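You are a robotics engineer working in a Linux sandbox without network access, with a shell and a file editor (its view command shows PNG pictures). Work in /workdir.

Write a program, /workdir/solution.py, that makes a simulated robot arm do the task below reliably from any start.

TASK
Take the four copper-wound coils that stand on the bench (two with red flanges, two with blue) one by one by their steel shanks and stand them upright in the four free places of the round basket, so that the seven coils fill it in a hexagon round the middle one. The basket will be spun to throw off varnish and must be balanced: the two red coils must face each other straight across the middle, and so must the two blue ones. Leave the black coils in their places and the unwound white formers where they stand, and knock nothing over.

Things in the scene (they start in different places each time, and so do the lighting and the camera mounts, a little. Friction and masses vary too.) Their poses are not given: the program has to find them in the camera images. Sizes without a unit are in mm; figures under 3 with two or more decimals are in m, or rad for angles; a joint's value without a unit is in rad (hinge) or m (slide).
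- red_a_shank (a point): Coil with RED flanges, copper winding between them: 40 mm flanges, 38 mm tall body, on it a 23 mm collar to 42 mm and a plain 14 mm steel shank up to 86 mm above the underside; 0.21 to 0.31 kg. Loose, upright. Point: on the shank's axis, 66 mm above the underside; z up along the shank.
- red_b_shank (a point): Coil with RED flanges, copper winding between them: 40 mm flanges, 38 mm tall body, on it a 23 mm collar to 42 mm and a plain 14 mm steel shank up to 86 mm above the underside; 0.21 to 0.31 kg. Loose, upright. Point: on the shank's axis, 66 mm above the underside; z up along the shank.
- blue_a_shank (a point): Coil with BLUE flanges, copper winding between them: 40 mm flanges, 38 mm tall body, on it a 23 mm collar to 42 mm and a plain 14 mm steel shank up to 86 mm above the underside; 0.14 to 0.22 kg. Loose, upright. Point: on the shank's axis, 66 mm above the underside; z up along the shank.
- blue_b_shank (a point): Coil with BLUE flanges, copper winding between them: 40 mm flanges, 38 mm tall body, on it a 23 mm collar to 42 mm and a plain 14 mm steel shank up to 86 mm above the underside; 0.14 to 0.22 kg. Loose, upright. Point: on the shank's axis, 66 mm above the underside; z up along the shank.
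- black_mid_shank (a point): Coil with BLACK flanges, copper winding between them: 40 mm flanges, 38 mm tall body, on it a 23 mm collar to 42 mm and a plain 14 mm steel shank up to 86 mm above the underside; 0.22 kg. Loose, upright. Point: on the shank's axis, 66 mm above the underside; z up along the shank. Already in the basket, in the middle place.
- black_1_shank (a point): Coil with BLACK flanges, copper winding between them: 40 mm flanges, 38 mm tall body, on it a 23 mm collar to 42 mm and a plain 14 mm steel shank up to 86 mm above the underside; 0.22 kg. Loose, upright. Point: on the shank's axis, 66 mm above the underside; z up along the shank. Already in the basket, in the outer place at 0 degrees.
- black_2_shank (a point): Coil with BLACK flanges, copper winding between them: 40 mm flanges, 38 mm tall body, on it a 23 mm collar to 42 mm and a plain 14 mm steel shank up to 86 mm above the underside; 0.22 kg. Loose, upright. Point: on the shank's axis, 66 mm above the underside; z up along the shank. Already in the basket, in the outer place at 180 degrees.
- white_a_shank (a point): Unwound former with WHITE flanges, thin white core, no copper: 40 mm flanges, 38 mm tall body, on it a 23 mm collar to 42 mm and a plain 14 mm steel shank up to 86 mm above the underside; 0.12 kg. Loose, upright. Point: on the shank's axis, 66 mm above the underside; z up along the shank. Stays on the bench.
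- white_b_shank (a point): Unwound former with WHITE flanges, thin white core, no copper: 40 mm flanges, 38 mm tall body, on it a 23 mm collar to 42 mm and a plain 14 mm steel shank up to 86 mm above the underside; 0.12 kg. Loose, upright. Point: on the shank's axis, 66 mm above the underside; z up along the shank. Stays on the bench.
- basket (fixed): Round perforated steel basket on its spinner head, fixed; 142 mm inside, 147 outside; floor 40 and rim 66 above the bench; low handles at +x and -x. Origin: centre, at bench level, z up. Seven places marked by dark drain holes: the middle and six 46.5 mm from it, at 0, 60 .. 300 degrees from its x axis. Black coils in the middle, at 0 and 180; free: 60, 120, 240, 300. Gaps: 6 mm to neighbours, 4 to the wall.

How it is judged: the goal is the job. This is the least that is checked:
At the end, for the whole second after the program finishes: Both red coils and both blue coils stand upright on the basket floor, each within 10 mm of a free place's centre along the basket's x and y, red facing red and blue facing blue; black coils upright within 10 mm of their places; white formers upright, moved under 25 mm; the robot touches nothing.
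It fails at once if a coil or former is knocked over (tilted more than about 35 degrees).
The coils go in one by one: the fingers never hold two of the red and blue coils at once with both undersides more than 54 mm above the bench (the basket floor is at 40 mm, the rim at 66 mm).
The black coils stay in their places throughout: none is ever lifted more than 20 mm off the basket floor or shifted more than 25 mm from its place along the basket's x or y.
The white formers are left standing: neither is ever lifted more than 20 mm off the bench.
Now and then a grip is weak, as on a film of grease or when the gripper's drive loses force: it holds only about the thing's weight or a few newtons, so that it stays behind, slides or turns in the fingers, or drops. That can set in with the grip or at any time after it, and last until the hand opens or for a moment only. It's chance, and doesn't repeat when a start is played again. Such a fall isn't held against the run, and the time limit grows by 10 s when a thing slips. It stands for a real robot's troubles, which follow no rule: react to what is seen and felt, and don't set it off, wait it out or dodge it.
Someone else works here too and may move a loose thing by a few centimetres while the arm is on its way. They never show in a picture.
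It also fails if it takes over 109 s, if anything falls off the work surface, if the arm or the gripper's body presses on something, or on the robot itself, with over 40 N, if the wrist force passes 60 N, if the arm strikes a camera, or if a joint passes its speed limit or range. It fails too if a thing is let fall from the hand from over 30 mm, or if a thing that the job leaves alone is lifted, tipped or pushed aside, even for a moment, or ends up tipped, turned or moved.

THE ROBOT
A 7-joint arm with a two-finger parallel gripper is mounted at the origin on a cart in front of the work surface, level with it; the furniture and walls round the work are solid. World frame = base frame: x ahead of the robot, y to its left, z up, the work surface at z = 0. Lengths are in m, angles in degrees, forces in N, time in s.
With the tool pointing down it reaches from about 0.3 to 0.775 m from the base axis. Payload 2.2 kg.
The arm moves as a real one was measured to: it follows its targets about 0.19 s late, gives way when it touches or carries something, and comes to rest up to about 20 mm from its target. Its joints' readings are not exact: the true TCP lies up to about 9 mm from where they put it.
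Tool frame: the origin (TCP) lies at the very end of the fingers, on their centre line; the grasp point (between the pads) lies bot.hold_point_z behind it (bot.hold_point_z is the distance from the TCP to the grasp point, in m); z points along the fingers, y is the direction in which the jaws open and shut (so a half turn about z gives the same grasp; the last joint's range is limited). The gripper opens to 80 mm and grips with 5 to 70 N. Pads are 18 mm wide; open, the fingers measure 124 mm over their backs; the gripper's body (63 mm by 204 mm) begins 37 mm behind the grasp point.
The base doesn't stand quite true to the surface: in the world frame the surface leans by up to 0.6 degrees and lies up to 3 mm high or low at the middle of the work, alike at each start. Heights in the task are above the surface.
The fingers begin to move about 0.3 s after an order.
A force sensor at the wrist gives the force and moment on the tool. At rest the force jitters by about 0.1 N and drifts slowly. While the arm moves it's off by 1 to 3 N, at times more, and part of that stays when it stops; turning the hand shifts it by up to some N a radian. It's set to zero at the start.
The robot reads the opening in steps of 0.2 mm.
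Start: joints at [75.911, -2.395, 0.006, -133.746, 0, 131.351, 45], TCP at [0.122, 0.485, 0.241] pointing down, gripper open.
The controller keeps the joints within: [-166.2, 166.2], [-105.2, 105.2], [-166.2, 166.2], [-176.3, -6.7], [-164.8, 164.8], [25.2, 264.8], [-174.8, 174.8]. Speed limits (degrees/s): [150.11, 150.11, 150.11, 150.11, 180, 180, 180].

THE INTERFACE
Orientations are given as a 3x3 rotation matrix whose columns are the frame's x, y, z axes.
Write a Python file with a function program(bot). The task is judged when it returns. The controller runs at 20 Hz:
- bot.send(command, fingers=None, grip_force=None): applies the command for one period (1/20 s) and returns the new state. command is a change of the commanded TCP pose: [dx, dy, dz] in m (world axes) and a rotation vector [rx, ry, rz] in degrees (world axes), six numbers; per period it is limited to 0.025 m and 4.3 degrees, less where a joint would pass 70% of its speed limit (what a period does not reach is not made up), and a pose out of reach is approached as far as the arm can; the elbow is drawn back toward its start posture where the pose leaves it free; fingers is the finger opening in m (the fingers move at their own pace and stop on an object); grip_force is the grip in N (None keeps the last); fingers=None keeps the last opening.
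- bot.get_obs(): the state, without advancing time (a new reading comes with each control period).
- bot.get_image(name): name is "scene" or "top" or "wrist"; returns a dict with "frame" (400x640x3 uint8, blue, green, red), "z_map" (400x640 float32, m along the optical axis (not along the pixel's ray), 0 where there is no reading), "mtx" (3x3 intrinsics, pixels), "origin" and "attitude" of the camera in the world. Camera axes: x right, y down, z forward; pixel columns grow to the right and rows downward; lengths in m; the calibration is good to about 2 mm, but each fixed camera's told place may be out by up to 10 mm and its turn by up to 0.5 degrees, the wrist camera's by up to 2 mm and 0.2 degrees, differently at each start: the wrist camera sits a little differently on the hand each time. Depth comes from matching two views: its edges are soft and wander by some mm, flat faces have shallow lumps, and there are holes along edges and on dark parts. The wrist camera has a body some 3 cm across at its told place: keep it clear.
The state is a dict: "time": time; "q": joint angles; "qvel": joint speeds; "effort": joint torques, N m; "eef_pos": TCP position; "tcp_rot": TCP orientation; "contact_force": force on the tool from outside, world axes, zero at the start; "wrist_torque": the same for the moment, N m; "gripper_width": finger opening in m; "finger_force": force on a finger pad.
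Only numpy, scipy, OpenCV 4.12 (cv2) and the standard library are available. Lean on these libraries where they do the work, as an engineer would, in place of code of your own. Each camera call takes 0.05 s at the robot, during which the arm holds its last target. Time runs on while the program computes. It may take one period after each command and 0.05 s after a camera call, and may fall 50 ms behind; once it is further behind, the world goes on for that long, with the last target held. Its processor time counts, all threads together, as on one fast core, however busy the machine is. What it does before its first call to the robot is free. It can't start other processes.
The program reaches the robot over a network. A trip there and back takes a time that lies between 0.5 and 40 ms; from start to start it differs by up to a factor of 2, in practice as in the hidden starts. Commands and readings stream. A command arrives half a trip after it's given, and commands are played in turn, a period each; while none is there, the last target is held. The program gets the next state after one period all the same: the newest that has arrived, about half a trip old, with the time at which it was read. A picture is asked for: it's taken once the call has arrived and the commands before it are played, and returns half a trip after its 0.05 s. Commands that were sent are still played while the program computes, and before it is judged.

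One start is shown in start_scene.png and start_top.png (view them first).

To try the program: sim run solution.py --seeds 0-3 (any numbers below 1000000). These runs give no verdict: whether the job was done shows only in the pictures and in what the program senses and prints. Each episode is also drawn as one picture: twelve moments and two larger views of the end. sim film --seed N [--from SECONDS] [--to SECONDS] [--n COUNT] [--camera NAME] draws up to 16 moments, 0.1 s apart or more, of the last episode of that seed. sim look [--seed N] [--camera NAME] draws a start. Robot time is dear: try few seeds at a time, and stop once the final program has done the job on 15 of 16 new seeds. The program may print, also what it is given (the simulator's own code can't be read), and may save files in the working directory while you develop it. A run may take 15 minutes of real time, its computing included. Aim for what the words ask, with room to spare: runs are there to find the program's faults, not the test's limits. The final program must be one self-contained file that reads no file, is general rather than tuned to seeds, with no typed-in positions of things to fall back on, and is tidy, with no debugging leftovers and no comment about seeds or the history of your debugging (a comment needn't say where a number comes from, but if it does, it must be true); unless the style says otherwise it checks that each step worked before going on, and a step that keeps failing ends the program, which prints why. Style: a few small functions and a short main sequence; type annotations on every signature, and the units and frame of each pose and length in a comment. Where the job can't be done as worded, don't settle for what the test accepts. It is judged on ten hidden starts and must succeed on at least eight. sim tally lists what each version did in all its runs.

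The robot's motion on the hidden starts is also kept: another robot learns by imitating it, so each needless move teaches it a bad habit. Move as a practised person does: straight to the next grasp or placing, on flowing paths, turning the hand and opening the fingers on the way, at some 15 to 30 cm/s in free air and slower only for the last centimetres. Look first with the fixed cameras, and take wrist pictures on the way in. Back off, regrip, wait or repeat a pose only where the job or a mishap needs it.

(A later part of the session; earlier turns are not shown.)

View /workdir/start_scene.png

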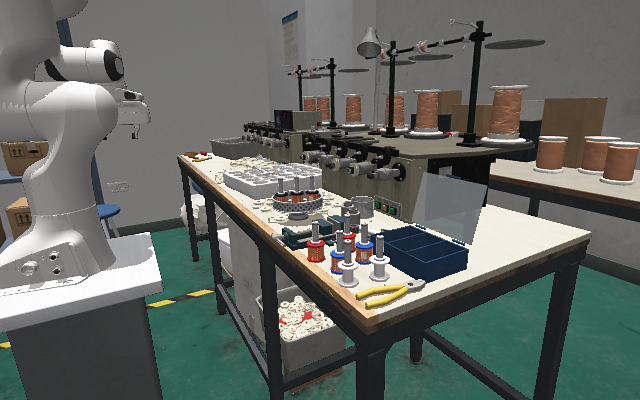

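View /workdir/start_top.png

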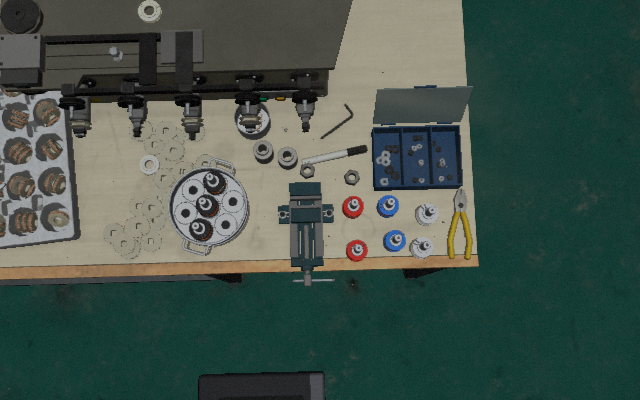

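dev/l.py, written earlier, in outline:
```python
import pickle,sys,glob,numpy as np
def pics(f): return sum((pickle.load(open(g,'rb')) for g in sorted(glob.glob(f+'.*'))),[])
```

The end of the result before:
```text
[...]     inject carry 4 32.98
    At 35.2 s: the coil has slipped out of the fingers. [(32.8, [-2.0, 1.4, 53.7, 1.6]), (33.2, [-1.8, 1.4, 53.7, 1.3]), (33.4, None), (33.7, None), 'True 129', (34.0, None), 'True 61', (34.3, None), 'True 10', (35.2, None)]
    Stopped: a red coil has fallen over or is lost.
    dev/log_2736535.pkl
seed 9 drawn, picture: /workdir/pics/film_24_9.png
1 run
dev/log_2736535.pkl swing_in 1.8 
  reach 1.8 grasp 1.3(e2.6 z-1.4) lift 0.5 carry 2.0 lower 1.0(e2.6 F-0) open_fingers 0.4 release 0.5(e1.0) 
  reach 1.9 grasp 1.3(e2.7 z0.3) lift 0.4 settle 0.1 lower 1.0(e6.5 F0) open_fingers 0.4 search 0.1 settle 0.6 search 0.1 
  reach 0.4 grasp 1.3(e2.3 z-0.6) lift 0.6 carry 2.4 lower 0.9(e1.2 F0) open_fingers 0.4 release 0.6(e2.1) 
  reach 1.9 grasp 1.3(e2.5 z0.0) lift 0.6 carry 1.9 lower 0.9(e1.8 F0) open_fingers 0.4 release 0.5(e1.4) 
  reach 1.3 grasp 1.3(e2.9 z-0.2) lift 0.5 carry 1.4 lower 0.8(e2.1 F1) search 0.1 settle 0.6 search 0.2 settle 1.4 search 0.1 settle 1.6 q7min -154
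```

```bash
cd /workdir; cat > dev/t3.py <<'E'
import sys;sys.path[:0]=['dev','.']
from l import *
import cv2,solution as S
for f in sys.argv[1:]:
    L=pickle.load(open(f,'rb'));I=pickle.load(open(f+'.000','rb'));v=S.View(I[0][2]);b=S.find_basket(v)
    ends=[L[i]['tipgoal'] for i in range(len(L)-1) if L[i]['ph']=='lower' and L[i+1]['ph']!='lower' and L[i]['tipgoal'][1]>-.15]
    if len(ends)!=4:continue
    c=np.mean(ends,0);P=v.points+(c-b.centre);P=P[(v.heights>.135)&(abs(P[:,1])<.25)&(P[:,0]>c[0]+.07)];best=9
    for o in L:
        T=(P-o['eef_pos'])@o['tcp_rot'];d=np.maximum(np.c_[abs(T[:,0])-.0315,abs(T[:,1])-.102,T[:,2]+.0458],0);best=min(best,np.linalg.norm(d,axis=1).min())
    h=S.find_holes(v,b.centre)
    print(f,c*1e3,'%.0f'%b.heading,'spindle',P[P[:,0].argmin()]*1e3,'gap %.0f'%(best*1e3),[round(min(S.apart(x,b.place(a)) for a in S.FREE_PLACES)*1e3) for x in h])
E
python3 dev/t3.py dev/old/log_25[56]*.pkl dev/old/log_26*.pkl
```

View /workdir/pics/film_24_9.png

```text
dev/old/log_2555408.pkl [515.5  -3.7  41.0] 5 spindle [664.3  52.5 136.5] gap 75 [0, 0, 0, 0]
dev/old/log_2555505.pkl [538.5  37.8  39.8] 31 spindle [662.1  47.9 140.9] gap 51 [0, 0, 0, 0, 58]
dev/old/log_2556995.pkl [559.1  12.1  37.8] -29 spindle [665.6  50.0 135.1] gap 36 [0, 0, 0, 0]
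dev/old/log_2562514.pkl [525.9   0.6  39.4] -29 spindle [663.3  49.6 139.4] gap 66 [0, 0, 0, 0]
dev/old/log_2632358.pkl [550.9  31.0  39.1] -15 spindle [663.6  49.5 137.5] gap 32 [0, 0, 0, 0]
dev/old/log_2632445.pkl [538.5   2.7  40.3] -8 spindle [663.9  47.9 152.0] gap 57 [0, 0, 0, 0]
dev/old/log_2634094.pkl [543.2  35.3  40.2] -19 spindle [663.0  53.6 143.7] gap 50 [0, 0, 0, 0, 43]
dev/old/log_2642916.pkl [529.1  41.0  39.7] 20 spindle [665.7  51.4 136.8] gap 63 [0, 0, 0, 0]
dev/old/log_2683883.pkl [560.9  -7.1  38.5] -24 spindle [665.7  50.4 139.3] gap 33 [0, 0, 0, 0]
dev/old/log_2690946.pkl [520.0  13.7  38.8] -32 spindle [664.6  50.4 136.7] gap 61 [0, 0, 0, 0]
dev/old/log_2694903.pkl [554.8  -0.0  40.6] 19 spindle [665.0  49.8 137.7] gap 31 [0, 0, 0, 0, 56]
```

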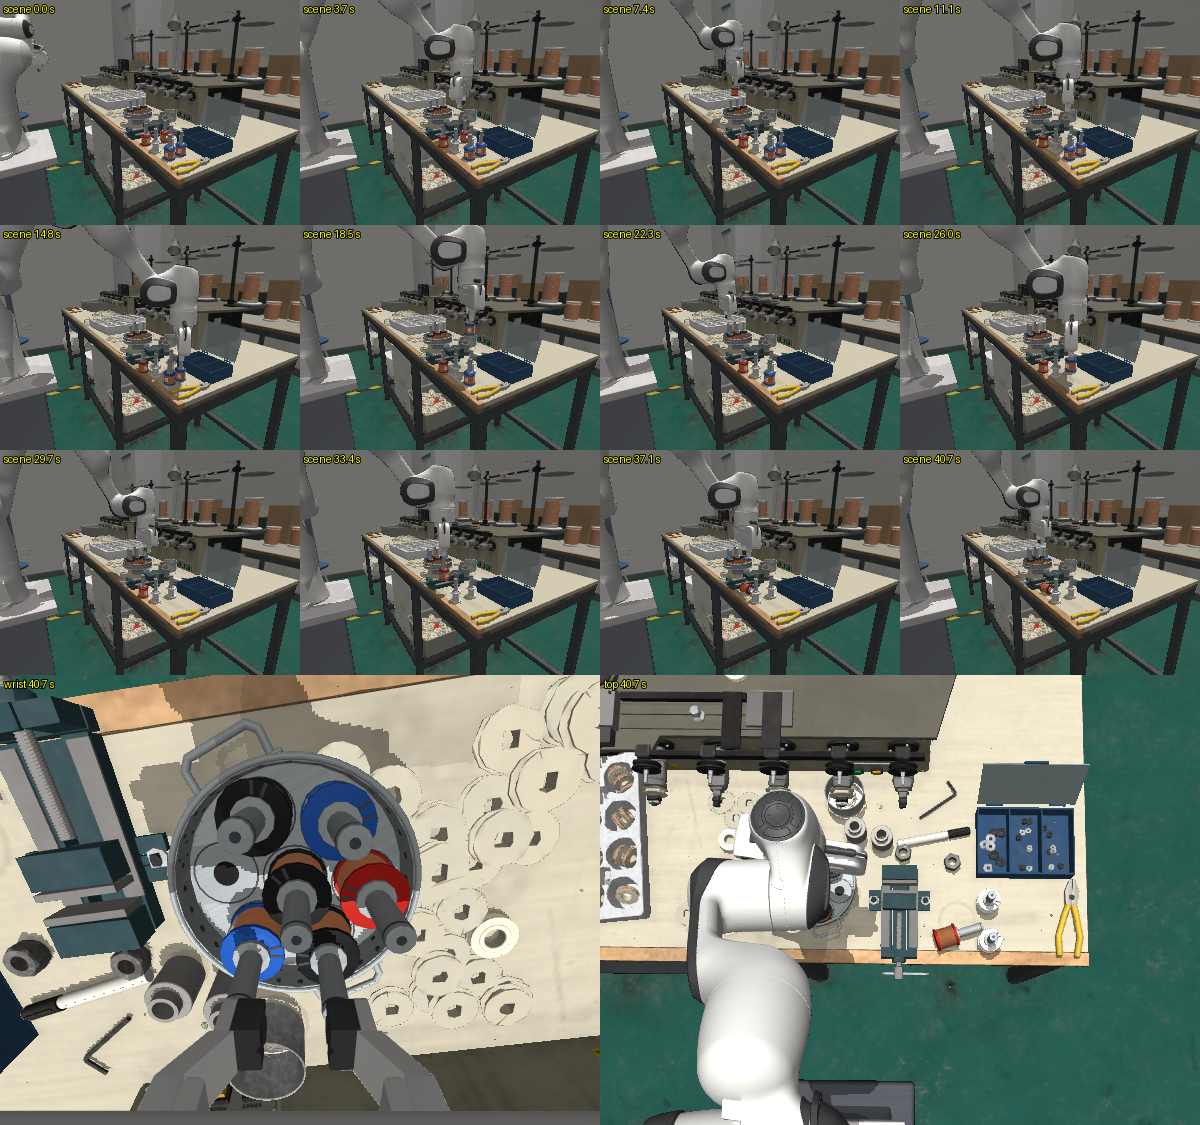

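```bash
cd /workdir; cat > solution.py <<'E'
"""Stand the two red and two blue coils in the free places of the basket, like colours facing.

The top camera gives a rough map. Wrist pictures taken on the way then give each shank, the coil's
pose in the fingers and the drain hole of its place, so most of the camera's own error cancels.

Lengths are in m, times in s, forces in N and headings in degrees. Points are in the world frame
unless marked "tool frame". A "height" is measured from the bench. A coil's "foot" is the centre
of its underside.
"""
from __future__ import annotations

from collections import deque
from dataclasses import dataclass, field
from itertools import permutations
from typing import Any, Callable

import cv2
import numpy as np
from scipy.optimize import least_squares, linear_sum_assignment
from scipy.spatial.transform import Rotation

Vec = np.ndarray
Pose = tuple[Vec, Vec]  # position (m) and rotation matrix

# A coil as stacked cylinders: radius, bottom and top above the foot (m).
COIL = np.array([[20, 0, 3], [18.5, 0, 38], [20, 35, 38], [11.5, 38, 42], [7, 42, 86]]) / 1000
BODY_TOP, SHANK_TOP = 0.038, 0.086  # m above the foot
SHANK = 0.014  # m, diameter
FLOOR, RIM = 0.040, 0.066  # m, heights of the basket
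PITCH = 0.0465  # m between places
FREE_PLACES = (60, 120, 240, 300)  # degrees from the basket's x axis
REACH = 0.775  # m from the base axis
FINGER = 0.022, 0.023  # m, a finger's width and thickness level with the top of a shank

GRIP_LEVEL = 0.054  # m, TCP above the foot
CLEARANCE = 0.020  # m, kept above whatever is passed over
HOVER = 0.094  # m, least height to clear with a coil, for the camera to see the hole under it
SEATED = 0.005  # m, how near its place a coil must stand
WIDE, NARROW = 0.034, 0.023  # m, finger openings on the bench and in the basket
GRIP_FORCE, FULL_FORCE = 35.0, 70.0  # N
FAST, RISE, SINK, TOUCH = 0.27, 0.18, 0.11, 0.04  # m/s
GLANCE = 0.22  # s of motion between wrist pictures
TRIES = 4

# Tracking gains, for x, y, z and the three turns (world).
LAG = 0.255  # s, by which the arm trails the glide
PROPORTIONAL = np.array([0.65, 0.65, 0.0, 0.85, 0.85, 0.3])
INTEGRAL = np.array([3.0, 3.0, 2.7, 0.75, 0.75, 0.75])  # 1/s
DERIVATIVE = np.array([0.03, 0.03, 0.03, 0, 0, 0])  # s
TRIM_LIMIT = np.array([0.025, 0.025, 0.025, 0.04, 0.04, 0.04])  # m, rad


class Mishap(Exception):
    """A step did not work; the message says why."""


def limited(vector: Vec, length: float) -> Vec:
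    """The vector, shortened to `length` (same unit) if it is longer."""
    return vector * min(1.0, length / max(np.linalg.norm(vector), 1e-12))


def apart(a: Vec, b: Vec) -> float:
    """Horizontal distance (m) between two world points (m)."""
    return float(np.linalg.norm(a[:2] - b[:2]))


# ---------------------------------------------------------------- moving

class Arm:
    """Glides toward a goal that may change at any time, trimming out sag and joint friction."""

    def __init__(self, bot: Any) -> None:
        shot = bot.get_image("wrist")
        self.bot, self.state = bot, bot.get_obs()
        # The wrist camera's pose in the tool frame (m).
        self.mount = self.rot.T @ (shot["origin"] - self.pos), self.rot.T @ shot["attitude"]
        heading = np.degrees(np.arctan2(self.rot[1, 0], self.rot[0, 0]))
        self.goal = np.append(self.pos, heading)  # TCP x, y, z (m, world), heading of tool x
        self.ref, self.velocity = self.goal.copy(), np.zeros(4)  # the glide, likewise; its rate per s
        self.z_speed = RISE  # m/s
        self.up = np.array([0.0, 0.0, 1.0])  # world direction to hold the hand along
        self.lean = np.zeros(3)  # rotation vector (rad, world) that follows `up` smoothly
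        self.tip = np.zeros(3)  # the point to keep on course (m, tool frame)
        self.error, self.trim = np.zeros((2, 6))  # world: offset (m) and rotation vector (rad)
        self.sent = self.pos, Rotation.from_matrix(self.rot)  # commanded TCP pose (m, world)
        self.grip, self.closed = GRIP_FORCE, False  # N; whether the fingers are told to close
        self.time = self.state["time"]
        self.past = deque([(self.time, *self.ref)], maxlen=12)

    @property
    def pos(self) -> Vec:
        """Measured TCP position (m, world)."""
        return self.state["eef_pos"]

    @property
    def rot(self) -> Vec:
        """Measured TCP orientation (world)."""
        return self.state["tcp_rot"]

    @property
    def tip_pos(self) -> Vec:
        """Measured position of the tip (m, world)."""
        return self.pos + self.rot @ self.tip

    def attitude(self, heading: float) -> Rotation:
        """World orientation of the tool pointing at the bench, its x along `heading` (degrees)."""
        return Rotation.from_rotvec(self.lean) * Rotation.from_euler("xz", [180, heading], degrees=True)

    def aim(self, point: Vec, heading: float, z_speed: float) -> None:
        """Send the tip toward `point` (m, world) at `heading` (degrees), at most `z_speed` (m/s) in z."""
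        self.goal = np.append(point - self.attitude(heading).apply(self.tip), heading)
        self.z_speed = z_speed

    def travel(self, point: Vec, level: float, heading: float) -> None:
        """Send the tip over `point` (m, world) at world z `level` (m): rising at once, sinking on the way."""
        self.aim(np.append(point[:2], level), heading, RISE)
        drop = self.ref[2] - self.goal[2]
        if drop > 0:
            self.z_speed = np.clip(drop / (apart(self.ref, self.goal) / FAST + 0.3), 0.015, SINK)

    def glide(self, dt: float) -> None:
        """Advance the reference by dt (s), within limits of speed and acceleration (m or degrees, s)."""
        for axes, speed, accel in ((slice(0, 2), FAST, 0.6), (slice(2, 3), self.z_speed, 0.6),
                                   (slice(3, 4), 55.0, 150.0)):
            gap = self.goal[axes] - self.ref[axes]
            wanted = limited(6.0 * gap, min(speed, np.sqrt(1.3 * accel * np.linalg.norm(gap))))
            self.velocity[axes] += limited(wanted - self.velocity[axes], accel * dt)
        self.ref += self.velocity * dt
        self.lean += limited(np.cross([0, 0, 1], self.up) - self.lean, 0.1) * 3.0 * dt

    def correction(self, dt: float) -> Vec:
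        """Offset (m) and rotation vector (rad), world, that keep the arm on the glide; dt in s."""
        times, *tracks = np.array(self.past).T
        due = np.array([np.interp(self.time - LAG, times, track) for track in tracks])
        attitude, last = self.attitude(due[3]), self.error
        twist = (attitude * Rotation.from_matrix(self.rot).inv()).as_rotvec()
        self.error = np.append(limited(due[:3] + attitude.apply(self.tip) - self.tip_pos, 0.011),
                               limited(twist, 0.03))
        calm = 1 / (1 + (apart(due, self.ref) / LAG / 0.008) ** 2)  # no winding up under way
        self.trim = np.clip(self.trim + calm * dt * INTEGRAL * self.error, -TRIM_LIMIT, TRIM_LIMIT)
        # Joint friction holds the hand back, and swings it outward as it rises, inward as it sinks (m).
        outward = np.array([*self.ref[:2], 0, 0, 0, 0]) / np.linalg.norm(self.ref[:2])
        rising, extending = np.tanh(np.array([self.velocity[2], self.velocity[:2] @ outward[:2]]) / 0.006)
        friction = (0.0025 * extending - 0.0053 * rising - 0.012 * self.velocity[2]) * outward
        friction[2] = 0.0044 * rising
        return self.trim + friction + PROPORTIONAL * self.error + DERIVATIVE * (self.error - last) / dt

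    def step(self, opening: float | None = None) -> None:
        """One control period; `opening` (m) is a new order for the fingers."""
        self.state = self.bot.get_obs()
        dt = float(np.clip(self.state["time"] - self.time, 0.03, 0.12))
        self.time = self.state["time"]
        for _ in range(3):
            self.glide(dt / 3)
        self.past.append((self.time, *self.ref))
        offset = self.correction(dt)
        move = limited(self.ref[:3] + offset[:3] - self.sent[0], 0.024)  # m, world
        target = Rotation.from_rotvec(offset[3:]) * self.attitude(self.ref[3])
        turn = limited((target * self.sent[1].inv()).as_rotvec(), np.radians(4.2))  # rad, world
        self.sent = self.sent[0] + move, Rotation.from_rotvec(turn) * self.sent[1]
        if opening is not None:
            self.grip, self.closed = GRIP_FORCE, opening == 0
        squeeze = self.state["finger_force"]
        self.state = self.bot.send([*move, *np.degrees(turn)], fingers=opening, grip_force=self.grip)
        if self.closed and self.state["finger_force"] < squeeze - 5.0:  # the grip is giving way
            self.grip = FULL_FORCE

    def until(self, done: Callable[[], bool], timeout: float) -> bool:
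        """Keep moving until done() or for `timeout` (s); tells whether it was done."""
        end = self.state["time"] + timeout
        while not done():
            if self.state["time"] > end:
                return False
            self.step()
        return True

    def settle(self) -> None:
        """Keep moving until the TCP is at the goal."""
        self.until(lambda: np.linalg.norm(self.pos - self.goal[:3]) < 0.006, 3.0)

    def arriving(self) -> bool:
        """Whether the way across is all but done, so that the way down can blend into it."""
        return (apart(self.ref, self.goal) < 0.011 and apart(self.pos, self.goal) < 0.045
                and abs(self.ref[3] - self.goal[3]) < 6.0 and self.pos[2] > self.goal[2] - 0.008)

    def holding(self) -> bool:
        """Whether the fingers are closed on something as wide as a shank."""
        return self.closed and abs(self.state["gripper_width"] - SHANK) < 0.003

    def let_go(self) -> None:
        """Open the fingers a little, clear of the shank."""
        self.step(NARROW)
        if not self.until(lambda: self.state["gripper_width"] > SHANK + 0.001, 2.0):
            raise Mishap("the fingers do not open")
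        self.tip = np.zeros(3)


# ---------------------------------------------------------------- seeing

class View:
    """One picture as coloured world points (m), with the plane of the bench fitted to them."""

    def __init__(self, shot: dict, mount: Pose | None = None) -> None:
        """`mount` is the camera's pose in the tool frame (m) if it rides on the hand."""
        self.shot, stride = shot, 2 if mount else 1
        depth = shot["z_map"][::stride, ::stride]
        rows, cols = np.nonzero((depth > 0) & (depth < shot["origin"][2] * 1.5 + 0.1))
        pixels = np.c_[cols * stride, rows * stride, np.ones(len(rows))] * depth[rows, cols, None]
        points = pixels @ (shot["attitude"] @ np.linalg.inv(shot["mtx"])).T + shot["origin"]
        keep = (points[:, 2] > -0.025) & (np.hypot(points[:, 0], points[:, 1]) < REACH)
        if mount:
            rot = shot["attitude"] @ mount[1].T
            self.tool = shot["origin"] - rot @ mount[0], rot  # TCP pose (m, world)
            x, y, z = ((points - self.tool[0]) @ rot).T  # m, tool frame
            keep &= (z > 0.005) | (abs(x) > 0.02) | (abs(y) < 0.009)  # not the fingers
        self.points = points[keep]
        hsv = cv2.cvtColor(shot["frame"][::stride, ::stride], cv2.COLOR_BGR2HSV)[rows[keep], cols[keep]]
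        hue, vivid = 2.0 * hsv[:, 0], (hsv[:, 1] > 90) & (hsv[:, 2] > 35)  # hue in degrees
        self.red, self.blue = vivid & ((hue < 9) | (hue > 340)), vivid & (hue > 200) & (hue < 245)
        self.plane = bench_plane(self.points)
        self.up = np.append(-self.plane[:2], 1.0) / np.hypot(1.0, np.linalg.norm(self.plane[:2]))
        self.heights = self.points[:, 2] - self.points[:, :2] @ self.plane[:2] - self.plane[2]

    def at(self, xy: Vec, height: float) -> Vec:
        """World point (m) at world xy (m) and `height` (m) above the bench."""
        return np.array([xy[0], xy[1], self.plane @ [xy[0], xy[1], 1.0] + height])

    def around(self, centre: Vec, radius: float) -> Vec:
        """Mask of the points within `radius` (m) of the vertical through `centre` (m, world)."""
        return (self.points[:, 0] - centre[0]) ** 2 + (self.points[:, 1] - centre[1]) ** 2 < radius ** 2


def bench_plane(points: Vec) -> Vec:
    """The bench under world points (m), as a, b, c in z = a x + b y + c (m, world)."""
    low = points[points[:, 2] < 0.025][::12]
    basis, on_bench = np.c_[low[:, :2], np.ones(len(low))], np.ones(len(low), bool)
    for band in (0.010, 0.006, 0.004, 0.003, 0.002, 0.002):  # m
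        plane = np.linalg.lstsq(basis[on_bench], low[on_bench, 2], rcond=None)[0]
        on_bench = abs(basis @ plane - low[:, 2]) < band
    return plane


@dataclass(eq=False)
class Coil:
    colour: str  # "red", "blue" or "other"
    foot: Vec  # m, world


def find_coils(view: View, level: float) -> list[Coil]:
    """Upright coils and formers whose feet are at height `level` (m), found by their shanks."""
    cell = 0.003  # m
    band = (view.heights > level + 0.058) & (view.heights < level + 0.095)
    points, heights = view.points[band], view.heights[band] - level
    cells = tuple(((points[:, :2] + REACH) / cell).astype(int).T)
    grid = np.zeros((int(2 * REACH / cell) + 1,) * 2, np.uint8)
    grid[cells] = 1
    _, labels, stats, _ = cv2.connectedComponentsWithStats(grid)
    labels, coils = labels[cells], []
    for label in np.flatnonzero((stats[:, 4] >= 8) & (stats[:, 2:4].max(axis=1) * cell < 0.031)):
        top = points[(labels == label) & (heights > 0.068)]
        if len(top) < 6:
            continue
        foot = view.at(np.median(top[:, :2], axis=0), level + 0.08) - 0.08 * view.up
        flange = view.around(foot, 0.021) & (abs(view.heights - level - BODY_TOP) < 0.012)
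        votes = {"red": view.red[flange].sum(), "blue": view.blue[flange].sum(),
                 "other": 0.15 * flange.sum() + 3}
        coils.append(Coil(max(votes, key=votes.get), foot))
    return coils


def surface_gap(points: Vec, foot: Vec, axis: Vec) -> Vec:
    """Signed distance (m) of points from a coil at `foot` along `axis`; one frame for all, m."""
    along = (points - foot) @ axis
    radial = np.linalg.norm(points - foot - along[:, None] * axis, axis=1)
    side = radial - COIL[:, :1]
    ends = np.maximum(COIL[:, 1:2] - along, along - COIL[:, 2:])
    outside = np.hypot(np.maximum(side, 0), np.maximum(ends, 0))
    return (outside + np.minimum(np.maximum(side, ends), 0)).min(axis=0)


def fit_coil(points: Vec, foot: Vec, axis: Vec, swing: Vec) -> tuple[Vec, Vec] | None:
    """Foot and axis of the coil that the points show, or None; one frame for all, m.

    Starts from `foot` and `axis`; the axis may lean toward `swing` (zero: not at all).
    """
    if len(points) < 60:
        return None
    points = points[::len(points) // 300 + 1]

    def pose(x: Vec) -> tuple[Vec, Vec]:
        """Foot (m) and axis after a shift x[:3] (mm) and a lean x[3] (mm in 30 mm)."""
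        leaned = axis + swing * x[3] / 30
        leaned /= np.linalg.norm(leaned)
        return foot + x[:3] / 1000 + BODY_TOP * (axis - leaned), leaned

    fit = least_squares(lambda x: np.append(1000 * surface_gap(points, *pose(x)), 0.1 * x[3]),
                        np.zeros(4), loss="cauchy", xtol=0.01, ftol=0.003, max_nfev=15)
    return pose(fit.x) if np.mean(abs(fit.fun) < 2.0) > 0.65 else None


def standing_foot(view: View, guess: Vec) -> Vec | None:
    """Exact foot (m, world) of a coil standing near `guess` (m, world), or None if there is none."""
    points = view.points[view.around(guess, 0.025)]
    above = points[:, 2] - guess[2]
    fit = fit_coil(points[(above > 0.030) & (above < 0.092)], guess, view.up, np.zeros(3))
    return fit and fit[0]


def held_pose(view: View) -> tuple[Vec, Vec] | None:
    """Foot (m) and axis, in the tool frame, of the coil in the fingers, or None if none is seen."""
    tcp, rot = view.tool
    near = view.around(tcp, 0.045)
    points = (view.points[near] - tcp) @ rot  # m, tool frame
    below = (abs(points[:, 1]) < 0.022) & (abs(points[:, 0]) < 0.032) & (points[:, 2] > 0.002)
    flange = points[below & (view.red | view.blue)[near] & (points[:, 2] < 0.06)]
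    if len(flange) < 60:
        return None
    underside = np.percentile(flange[:, 2], 30) + BODY_TOP
    body = points[below & (points[:, 2] < underside - 0.004)]
    return fit_coil(body, np.array([0, 0, underside]), np.array([0, 0, -1.0]), np.array([1.0, 0, 0]))


def find_holes(view: View, centre: Vec) -> list[Vec]:
    """Centres (m, world) of the drain holes wholly seen on the floor round `centre` (m, world)."""
    pixel, half = 0.0005, 150  # m per pixel and half width in pixels of the floor seen from above
    floor = view.around(centre, 0.062) & (abs(view.heights - FLOOR) < 0.005)
    height = np.median(view.heights[floor]) if floor.sum() > 50 else FLOOR
    corner = view.at(centre[:2] - half * pixel, height)
    to_world = np.c_[pixel * np.array([[1, 0], [0, 1], view.plane[:2]]), corner - view.shot["origin"]]
    plan = cv2.warpPerspective(view.shot["frame"], view.shot["mtx"] @ view.shot["attitude"].T @ to_world,
                               (2 * half, 2 * half), flags=cv2.INTER_LINEAR | cv2.WARP_INVERSE_MAP)
    blobs = cv2.SimpleBlobDetector_Params()
    blobs.minThreshold, blobs.maxThreshold, blobs.thresholdStep = 20, 120, 8
    blobs.minArea, blobs.maxArea = (np.pi * (radius / pixel) ** 2 for radius in (0.0062, 0.0095))
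    blobs.minInertiaRatio, blobs.minConvexity = 0.72, 0.9
    spots = cv2.SimpleBlobDetector_create(blobs).detect(cv2.GaussianBlur(plan.max(axis=2), (3, 3), 0))
    return [view.shot["origin"] + to_world @ [*spot.pt, 1.0] for spot in spots]


@dataclass
class Basket:
    centre: Vec  # middle of the floor (m, world)
    heading: float  # of its x axis (degrees, world)
    taken: list[int] = field(default_factory=lambda: [0, 180])  # outer places with a coil (degrees)
    sighted: bool = False  # whether the wrist camera has seen a drain hole

    def place(self, angle: float) -> Vec:
        """Centre (m, world) of the outer place at `angle` (degrees from the basket's x axis)."""
        turn = np.radians(self.heading + angle)
        return self.centre + PITCH * np.array([np.cos(turn), np.sin(turn), 0.0])

    def feet(self) -> list[Vec]:
        """Feet (m, world) of the coils in the basket."""
        return [self.centre] + [self.place(angle) for angle in self.taken]

    def contains(self, point: Vec) -> bool:
        """Whether `point` (m, world) is over the basket."""
        return apart(point, self.centre) < 0.08

    def align(self, view: View) -> bool:
        """Match the free places to the drain holes in view; tells whether any was seen."""
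        places = [self.place(angle) for angle in FREE_PLACES if angle not in self.taken]
        pairs = [(place, hole) for hole in find_holes(view, self.centre) for place in places
                 if apart(place, hole) < 0.018]
        if not pairs:
            return False
        places, holes = np.array(pairs).transpose(1, 0, 2)
        turn = 0.0  # degrees
        if len(pairs) >= 3:
            old, new = ((p - p.mean(axis=0)) @ [1, 1j, 0] for p in (places, holes))
            turn = np.angle(np.vdot(old, new), deg=True)
        spokes = Rotation.from_euler("z", turn, degrees=True).apply(places - self.centre)
        self.centre, self.heading = (holes - spokes).mean(axis=0), self.heading + turn
        return True


def find_basket(view: View) -> Basket | None:
    """The basket, known by its row of three black coils and its drain holes."""
    for a, middle, b in permutations([coil.foot for coil in find_coils(view, FLOOR)], 3):
        if abs(apart(a, b) - 2 * PITCH) < 0.018 and apart((a + b) / 2, middle) < 0.012:
            basket = Basket((a + middle + b) / 3, np.degrees(np.arctan2(b[1] - a[1], b[0] - a[0])))
            if basket.align(view):
                return basket
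    return None


@dataclass
class Scene:
    """Where the basket and the loose coils are: first from the top camera, then from the wrist."""

    view: View  # the latest picture
    basket: Basket
    coils: list[Coil]  # all that stands on the bench, and any coil astray in the basket
    registered: bool = False  # whether the top camera's offset from the arm has been taken out

    def track(self) -> list[Coil]:
        """Update the loose coils from the latest view; returns those that it shows."""
        basket, far = self.basket, 0.09  # m, too far to be the same coil
        found = [coil for coil in find_coils(self.view, 0.0) if not basket.contains(coil.foot)]
        found += [coil for coil in find_coils(self.view, FLOOR) if basket.contains(coil.foot)
                  and min(apart(coil.foot, foot) for foot in basket.feet()) > 0.025]
        cost = np.array([[min(apart(old.foot, new.foot), far) if old.colour == new.colour else far
                          for new in found] for old in self.coils]).reshape(len(self.coils), len(found))
        pairs = {found[j]: self.coils[i] for i, j in zip(*linear_sum_assignment(cost ** 2))
                 if cost[i, j] < far}
        if not self.registered:
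            if len(pairs) < 3:
                return []
            shift = np.median([new.foot - old.foot for new, old in pairs.items()], axis=0)
            basket.centre, self.registered = basket.centre + shift, True
            for coil in self.coils:
                coil.foot = coil.foot + shift
        for new, old in pairs.items():
            old.foot = new.foot
        strays = [coil for coil in found if coil not in pairs and coil.colour != "other"
                  and standing_foot(self.view, coil.foot) is not None]
        self.coils += strays
        return [*pairs.values(), *strays]

    def loose(self, colour: str) -> list[Coil]:
        """The coils of a colour still to be placed, the nearest to the basket first."""
        return sorted((coil for coil in self.coils if coil.colour == colour),
                      key=lambda coil: apart(coil.foot, self.basket.centre))

    def feet(self) -> Vec:
        """Feet (n x 3; m, world) of all that stands upright, in and out of the basket."""
        return np.array([coil.foot for coil in self.coils] + self.basket.feet())

    def skyline(self, start: Vec, end: Vec, radius: float, least: float) -> float:
        """World z (m) of the tallest shank within `radius` (m) of the way from `start` to `end`.

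        Both are world points (m). The result is at least the height `least` (m) above the bench.
        """
        feet, way = self.feet(), (end - start)[:2]
        offsets = (feet - start)[:, :2]
        share = np.clip(offsets @ way / max(way @ way, 1e-9), 0, 1)
        passed = np.linalg.norm(offsets - share[:, None] * way, axis=1) < radius
        return max([self.view.at(end, least)[2], *(feet[passed, 2] + SHANK_TOP)])

    def grip_at(self, foot: Vec) -> tuple[float, float]:
        """Opening (m) and heading (degrees) that keep the fingers off the shanks round `foot` (m, world).

        The wrist camera stays on the robot's side, away from the machine behind the basket.
        """
        if self.basket.contains(foot):
            opening, middle, span = NARROW, 180.0, 15.0
        else:
            opening, middle, span = WIDE, 180.0 + np.degrees(np.arctan2(foot[1], foot[0])), 24.0
        others = np.array([(f - foot) @ [1, 1j, 0] for f in self.feet() if apart(f, foot) > 0.02])
        turns = np.linspace(-span, span, 13)
        local = others * np.exp(-1j * np.radians(middle + turns))[:, None]  # m, along tool x and y
        room = np.hypot(np.maximum(abs(local.real) - FINGER[0] / 2, 0),
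                        np.maximum(abs(local.imag) - opening / 2 - FINGER[1], 0)).min(axis=1)
        return opening, middle + turns[np.argmax(np.minimum(room, 0.021) - 2e-5 * abs(turns))]

    def plan(self) -> list[tuple[str, int]]:
        """Colours and places (degrees) in loading order, opposite places getting like colours.

        The side away from the coils is filled first, and on each side the place away from the
        robot, so that no coil hides a hole from the wrist camera.
        """
        pile = np.mean([coil.foot for coil in self.coils if coil.colour != "other"], axis=0)
        sides = sorted((FREE_PLACES[:2], FREE_PLACES[2:]),
                       key=lambda side: -sum(apart(self.basket.place(angle), pile) for angle in side))
        return [("red" if angle % 180 == 60 else "blue", angle) for side in sides
                for angle in sorted(side, key=lambda angle: -self.basket.place(angle)[0])]


def survey(bot: Any) -> Scene:
    """Find the basket and what stands on the bench with the top camera."""
    for _ in range(TRIES):
        view = View(bot.get_image("top"))
        coils = [coil for coil in find_coils(view, 0.0)  # soft edges of taller things are no shanks
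                 if view.heights[view.around(coil.foot, 0.04)].max() < SHANK_TOP + 0.02]
        basket, colours = find_basket(view), [coil.colour for coil in coils]
        if basket and colours.count("red") == colours.count("blue") == 2:
            return Scene(view, basket, coils)
    raise Mishap("the top camera does not show the basket, two red coils and two blue ones")


def look(arm: Arm, scene: Scene) -> View:
    """Take a wrist picture, and square the hand to the bench in it."""
    scene.view = View(arm.bot.get_image("wrist"), arm.mount)
    arm.up = scene.view.up
    return scene.view


def watch_grip(arm: Arm, scene: Scene) -> float:
    """Look how the coil sits in the fingers and allow for it; returns how far (m) it has slid."""
    pose, slid = held_pose(look(arm, scene)), 0.0
    if not arm.holding():
        raise Mishap("the coil has slipped out of the fingers")
    if pose:
        slid, arm.tip, swing = pose[0][2] - arm.tip[2], pose[0], pose[1][0]  # m; m, tool frame; rad
        arm.up = arm.up - (swing - np.clip(swing, -0.04, 0.04)) * arm.rot[:, 0]
    if slid > 0.002:
        print(f"At {arm.time:.1f} s: the coil has slid {1000 * slid:.0f} mm in the fingers.")
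        arm.grip = FULL_FORCE
    return slid


def sight(arm: Arm, scene: Scene, angle: int) -> Vec:
    """Check the grip and the drain holes in one picture; returns the place at `angle` (m, world)."""
    watch_grip(arm, scene)
    if apart(arm.tip_pos, scene.basket.centre) < 0.18:
        scene.basket.sighted |= scene.basket.align(scene.view)
    return scene.basket.place(angle)


# ---------------------------------------------------------------- the steps

def swing_in(arm: Arm, basket: Basket) -> None:
    """Start toward the coils on a curve by the basket, clear of the robot's own base."""
    arm.travel(0.9 * basket.centre, basket.centre[2] + SHANK_TOP + 2 * CLEARANCE, 175.0)
    arm.step(WIDE)
    if not arm.until(lambda: apart(arm.ref, arm.goal) < 0.2, 4.0):
        raise Mishap("the hand does not get to the bench")


def reach(arm: Arm, scene: Scene, coil: Coil) -> None:
    """Bring the open fingers over the coil, following it in the wrist pictures."""
    steady, end = False, arm.time + 6.0
    while arm.time < end:
        if not steady:
            opening, heading = scene.grip_at(coil.foot)
        expected = coil.foot
        level = scene.skyline(arm.pos, expected, 0.08, SHANK_TOP + 0.01) + CLEARANCE
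        arm.travel(expected + GRIP_LEVEL * arm.up, level, heading)
        arm.step(opening)
        there = arm.until(lambda: steady and arm.arriving(), GLANCE - 0.05)
        if apart(arm.pos, expected) < 0.22:
            view = look(arm, scene)
            foot = standing_foot(view, coil.foot) if coil in scene.track() else None
            coil.foot = coil.foot if foot is None else foot
            steady = foot is not None and apart(foot, expected) < 0.006
            if there and steady:
                return
    scene.coils.remove(coil)
    raise Mishap(f"the {coil.colour} coil is not where it stood")


def grasp(arm: Arm, scene: Scene, coil: Coil) -> None:
    """Go down round the shank and close on it; the coil's foot becomes the arm's tip."""
    arm.aim(coil.foot + GRIP_LEVEL * arm.up, arm.goal[3], SINK)
    arm.step()
    arm.until(lambda: arm.pos[2] < coil.foot[2] + SHANK_TOP + CLEARANCE, 1.0)
    foot = standing_foot(look(arm, scene), coil.foot)
    if foot is None or apart(foot, coil.foot) > 0.007:
        raise Mishap(f"the {coil.colour} coil is no longer under the hand")
    coil.foot = foot
    arm.aim(foot + GRIP_LEVEL * arm.up, arm.goal[3], SINK)
    if not arm.until(lambda: apart(arm.pos, arm.goal) < 0.003 and arm.pos[2] < arm.goal[2] + 0.016, 2.5):
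        raise Mishap("the fingers do not get down round the shank")
    arm.step(0.0)  # the hand is down by the time the fingers move
    if not arm.until(lambda: arm.state["finger_force"] > 0.8 * GRIP_FORCE, 0.9) or not arm.holding():
        arm.let_go()
        raise Mishap("the fingers have no firm hold on the shank")
    arm.tip = arm.rot.T @ (foot - arm.pos) * [1, 0, 1]
    scene.coils.remove(coil)


def lift(arm: Arm, scene: Scene, place: Vec) -> None:
    """Raise the coil until the way to `place` (m, world) is open; put it back if it slides."""
    start = arm.tip_pos
    arm.travel(start, scene.skyline(start, place, 0.036, HOVER) + CLEARANCE, arm.goal[3])
    arm.until(lambda: arm.tip_pos[2] > start[2] + 0.008, 1.0)
    if watch_grip(arm, scene) > 0.005 and not scene.basket.contains(start):
        arm.goal[2] = arm.ref[2]
        arm.settle()
        watch_grip(arm, scene)
        lower(arm, scene, start)
        arm.let_go()
        raise Mishap("the grip is too weak to carry the coil")
    ahead = scene.skyline(start, start + limited(place - start, 0.09), 0.04, RIM)
    if not arm.until(lambda: arm.tip_pos[2] > ahead - 0.045, 1.5):  # it rises on as the way across begins
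        raise Mishap("the coil does not come up")


def carry(arm: Arm, scene: Scene, angle: int) -> None:
    """Carry the coil over the place at `angle` (degrees) and start down, sighting on the way."""
    place, end = scene.basket.place(angle), arm.time + 6.0
    _, heading = scene.grip_at(place)
    while True:
        arm.travel(place, scene.skyline(arm.tip_pos, place, 0.036, HOVER) + CLEARANCE, heading)
        if arm.until(lambda: scene.basket.sighted and arm.arriving(), GLANCE):
            break
        place = sight(arm, scene, angle)
        if arm.time > end:
            raise Mishap("the coil does not get over a sighted place")
    arm.aim(place, heading, SINK)
    arm.until(lambda: apart(arm.tip_pos, place) < 0.012, 0.3)
    place = sight(arm, scene, angle)
    arm.aim(place, heading, SINK)
    if arm.tip_pos[2] > place[2] + 0.09:  # from high up, look once more before the tight part
        arm.until(lambda: arm.tip_pos[2] < place[2] + 0.08, 1.0)
        sight(arm, scene, angle)


def lower(arm: Arm, scene: Scene, place: Vec) -> None:
    """Lower the coil, ever more slowly, until it stands on `place` (m, world)."""
    rest, end = arm.state["contact_force"][2], arm.time + 3.0
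    arm.aim(place - [0, 0, 0.002], arm.goal[3], SINK)
    while arm.tip_pos[2] > place[2] + 0.003:
        if arm.state["contact_force"][2] > rest + 5.0 or not arm.holding() or arm.time > end:
            arm.goal[2] = arm.ref[2] = arm.pos[2]
            watch_grip(arm, scene)
            if arm.tip_pos[2] > place[2] + 0.008:
                raise Mishap("the coil meets something on its way down")
            return
        arm.z_speed = min(SINK, TOUCH + abs(arm.ref[2] - arm.goal[2]))
        arm.step()


def release(arm: Arm, scene: Scene, place: Vec) -> float:
    """Let go and draw the fingers up; returns how far (m) the coil stands from `place` (m, world)."""
    arm.let_go()
    top = place[2] + SHANK_TOP  # m, world z
    arm.travel(arm.goal, top + 1.3 * CLEARANCE, arm.goal[3])
    arm.until(lambda: arm.pos[2] > top - 0.02, 2.0)
    foot = standing_foot(look(arm, scene), place)
    if foot is None or np.linalg.norm(foot - place) > SEATED:
        raise Mishap("the coil does not stand in its place")
    arm.until(lambda: arm.pos[2] > top - 0.01, 1.0)
    return apart(foot, place)


def search(arm: Arm, scene: Scene, colour: str, count: int, spots: list[Vec]) -> None:
    """With the hand empty, look down until `count` loose coils of the colour are known.

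    The first look is from where the hand is, further ones from over `spots` (m, world).
    """
    arm.tip = np.zeros(3)
    for spot in [arm.ref[:3].copy(), *spots]:
        level = scene.skyline(arm.pos, spot, 0.08, SHANK_TOP + 0.02) + CLEARANCE
        for point in (arm.ref.copy(), spot):  # up, then across
            arm.travel(point, max(level, arm.ref[2]), arm.ref[3])
            arm.step(NARROW)
            arm.settle()
        look(arm, scene)
        scene.track()
        if len(scene.loose(colour)) >= count:
            return
    raise Mishap(f"a {colour} coil has fallen over or is lost")


def load(arm: Arm, scene: Scene, colour: str, angle: int) -> float:
    """Stand a coil of the colour at `angle` (degrees), retrying; returns how far (m) off it stands."""
    basket = scene.basket
    count = 1 if (angle + 180) % 360 in basket.taken else 2
    for _ in range(TRIES):
        try:
            if not arm.holding():
                coil = scene.loose(colour)[0]
                if apart(coil.foot, basket.place(angle)) < SEATED / 2:  # it has dropped into its place
                    scene.coils.remove(coil)
                    return apart(coil.foot, basket.place(angle))
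                reach(arm, scene, coil)
                grasp(arm, scene, coil)
            lift(arm, scene, basket.place(angle))
            carry(arm, scene, angle)
            lower(arm, scene, basket.place(angle))
            return release(arm, scene, basket.place(angle))
        except Mishap as why:
            print(f"At {arm.time:.1f} s: {why}.")
            if not arm.holding():
                search(arm, scene, colour, count, [coil.foot, basket.centre])
    raise Mishap(f"no {colour} coil could be placed in {TRIES} tries")


def program(bot: Any) -> None:
    """Do the job, or say why it cannot be finished."""
    try:
        scene, arm = survey(bot), Arm(bot)
        swing_in(arm, scene.basket)
        for colour, angle in scene.plan():
            off = load(arm, scene, colour, angle)
            scene.basket.taken.append(angle)
            print(f"A {colour} coil stands at {angle} degrees, {1000 * off:.1f} mm from the place's centre.")
        arm.settle()
    except Mishap as why:
        print(f"Stopped: {why}.")
E
python3 -m pyflakes solution.py 2>/dev/null; awk 'length>112' solution.py; sim run solution.py --seeds 100-107
```

```text
seed 100: ran (33.29 s)
  peaks (forces smoothed over 0.04 s; joint_speed as a share of its limit): {'wrist_N': 3.62, 'joint_speed': 0.51}
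  printed:
    A red coil stands at 60 degrees, 0.9 mm from the place's centre.
    A blue coil stands at 120 degrees, 1.4 mm from the place's centre.
    A blue coil stands at 300 degrees, 0.7 mm from the place's centre.
    A red coil stands at 240 degrees, 0.7 mm from the place's centre.
seed 101: ran (33.94 s)
  peaks (forces smoothed over 0.04 s; joint_speed as a share of its limit): {'wrist_N': 3.14, 'joint_speed': 0.51}
  printed:
    A red coil stands at 60 degrees, 1.4 mm from the place's centre.
    A blue coil stands at 120 degrees, 0.9 mm from the place's centre.
    A blue coil stands at 300 degrees, 0.9 mm from the place's centre.
    A red coil stands at 240 degrees, 1.3 mm from the place's centre.
seed 102: ran (39.21 s)
  peaks (forces smoothed over 0.04 s; joint_speed as a share of its limit): {'wrist_N': 4.35, 'joint_speed': 0.5}; upsets: ['red_a was moved 26 mm at 3.0 s']
  printed:
    A red coil stands at 60 degrees, 1.2 mm from the place's centre.
    At 15.7 s: the blue coil is not where it stood.
    A blue coil stands at 120 degrees, 1.4 mm from the place's centre.
    A blue coil stands at 300 degrees, 0.3 mm from the place's centre.
    A red coil stands at 240 degrees, 1.0 mm from the place's centre.
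seed 103: ran (32.52 s)
  peaks (forces smoothed over 0.04 s; joint_speed as a share of its limit): {'wrist_N': 3.25, 'joint_speed': 0.5}; upsets: ['red_a was moved 18 mm at 3.1 s']
  printed:
    A red coil stands at 60 degrees, 1.4 mm from the place's centre.
    At 13.9 s: the coil has slid 6 mm in the fingers.
    A blue coil stands at 120 degrees, 1.4 mm from the place's centre.
    A blue coil stands at 300 degrees, 1.1 mm from the place's centre.
    A red coil stands at 240 degrees, 1.2 mm from the place's centre.
seed 104: ran (34.29 s)
  peaks (forces smoothed over 0.04 s; joint_speed as a share of its limit): {'wrist_N': 3.92, 'joint_speed': 0.51}
  printed:
    A red coil stands at 60 degrees, 1.3 mm from the place's centre.
    A blue coil stands at 120 degrees, 1.9 mm from the place's centre.
    A blue coil stands at 300 degrees, 0.5 mm from the place's centre.
    A red coil stands at 240 degrees, 1.2 mm from the place's centre.
seed 105: ran (35.31 s)
  peaks (forces smoothed over 0.04 s; joint_speed as a share of its limit): {'wrist_N': 4.07, 'joint_speed': 0.51}; upsets: ['red_a was moved 29 mm at 3.6 s']
  printed:
    A red coil stands at 60 degrees, 1.3 mm from the place's centre.
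    A blue coil stands at 120 degrees, 1.9 mm from the place's centre.
    A blue coil stands at 300 degrees, 0.7 mm from the place's centre.
    A red coil stands at 240 degrees, 1.2 mm from the place's centre.
seed 106: ran (33.82 s)
  peaks (forces smoothed over 0.04 s; joint_speed as a share of its limit): {'wrist_N': 3.98, 'joint_speed': 0.51}
  printed:
    A red coil stands at 60 degrees, 0.9 mm from the place's centre.
    A blue coil stands at 120 degrees, 0.9 mm from the place's centre.
    A blue coil stands at 300 degrees, 0.8 mm from the place's centre.
    A red coil stands at 240 degrees, 0.9 mm from the place's centre.
seed 107: ran (33.01 s)
  peaks (forces smoothed over 0.04 s; joint_speed as a share of its limit): {'wrist_N': 3.59, 'joint_speed': 0.51}
  printed:
    A red coil stands at 60 degrees, 1.7 mm from the place's centre.
    A blue coil stands at 120 degrees, 1.9 mm from the place's centre.
    A blue coil stands at 300 degrees, 1.0 mm from the place's centre.
    A red coil stands at 240 degrees, 0.7 mm from the place's centre.
seed 100 drawn, picture: /workdir/pics/film_32_100.png
seed 101 drawn, picture: /workdir/pics/film_32_101.png
seed 102 drawn, picture: /workdir/pics/film_32_102.png
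seed 103 drawn, picture: /workdir/pics/film_32_103.png
seed 104 drawn, picture: /workdir/pics/film_32_104.png
seed 105 drawn, picture: /workdir/pics/film_32_105.png
seed 106 drawn, picture: /workdir/pics/film_32_106.png
seed 107 drawn, picture: /workdir/pics/film_32_107.png
8 run
```

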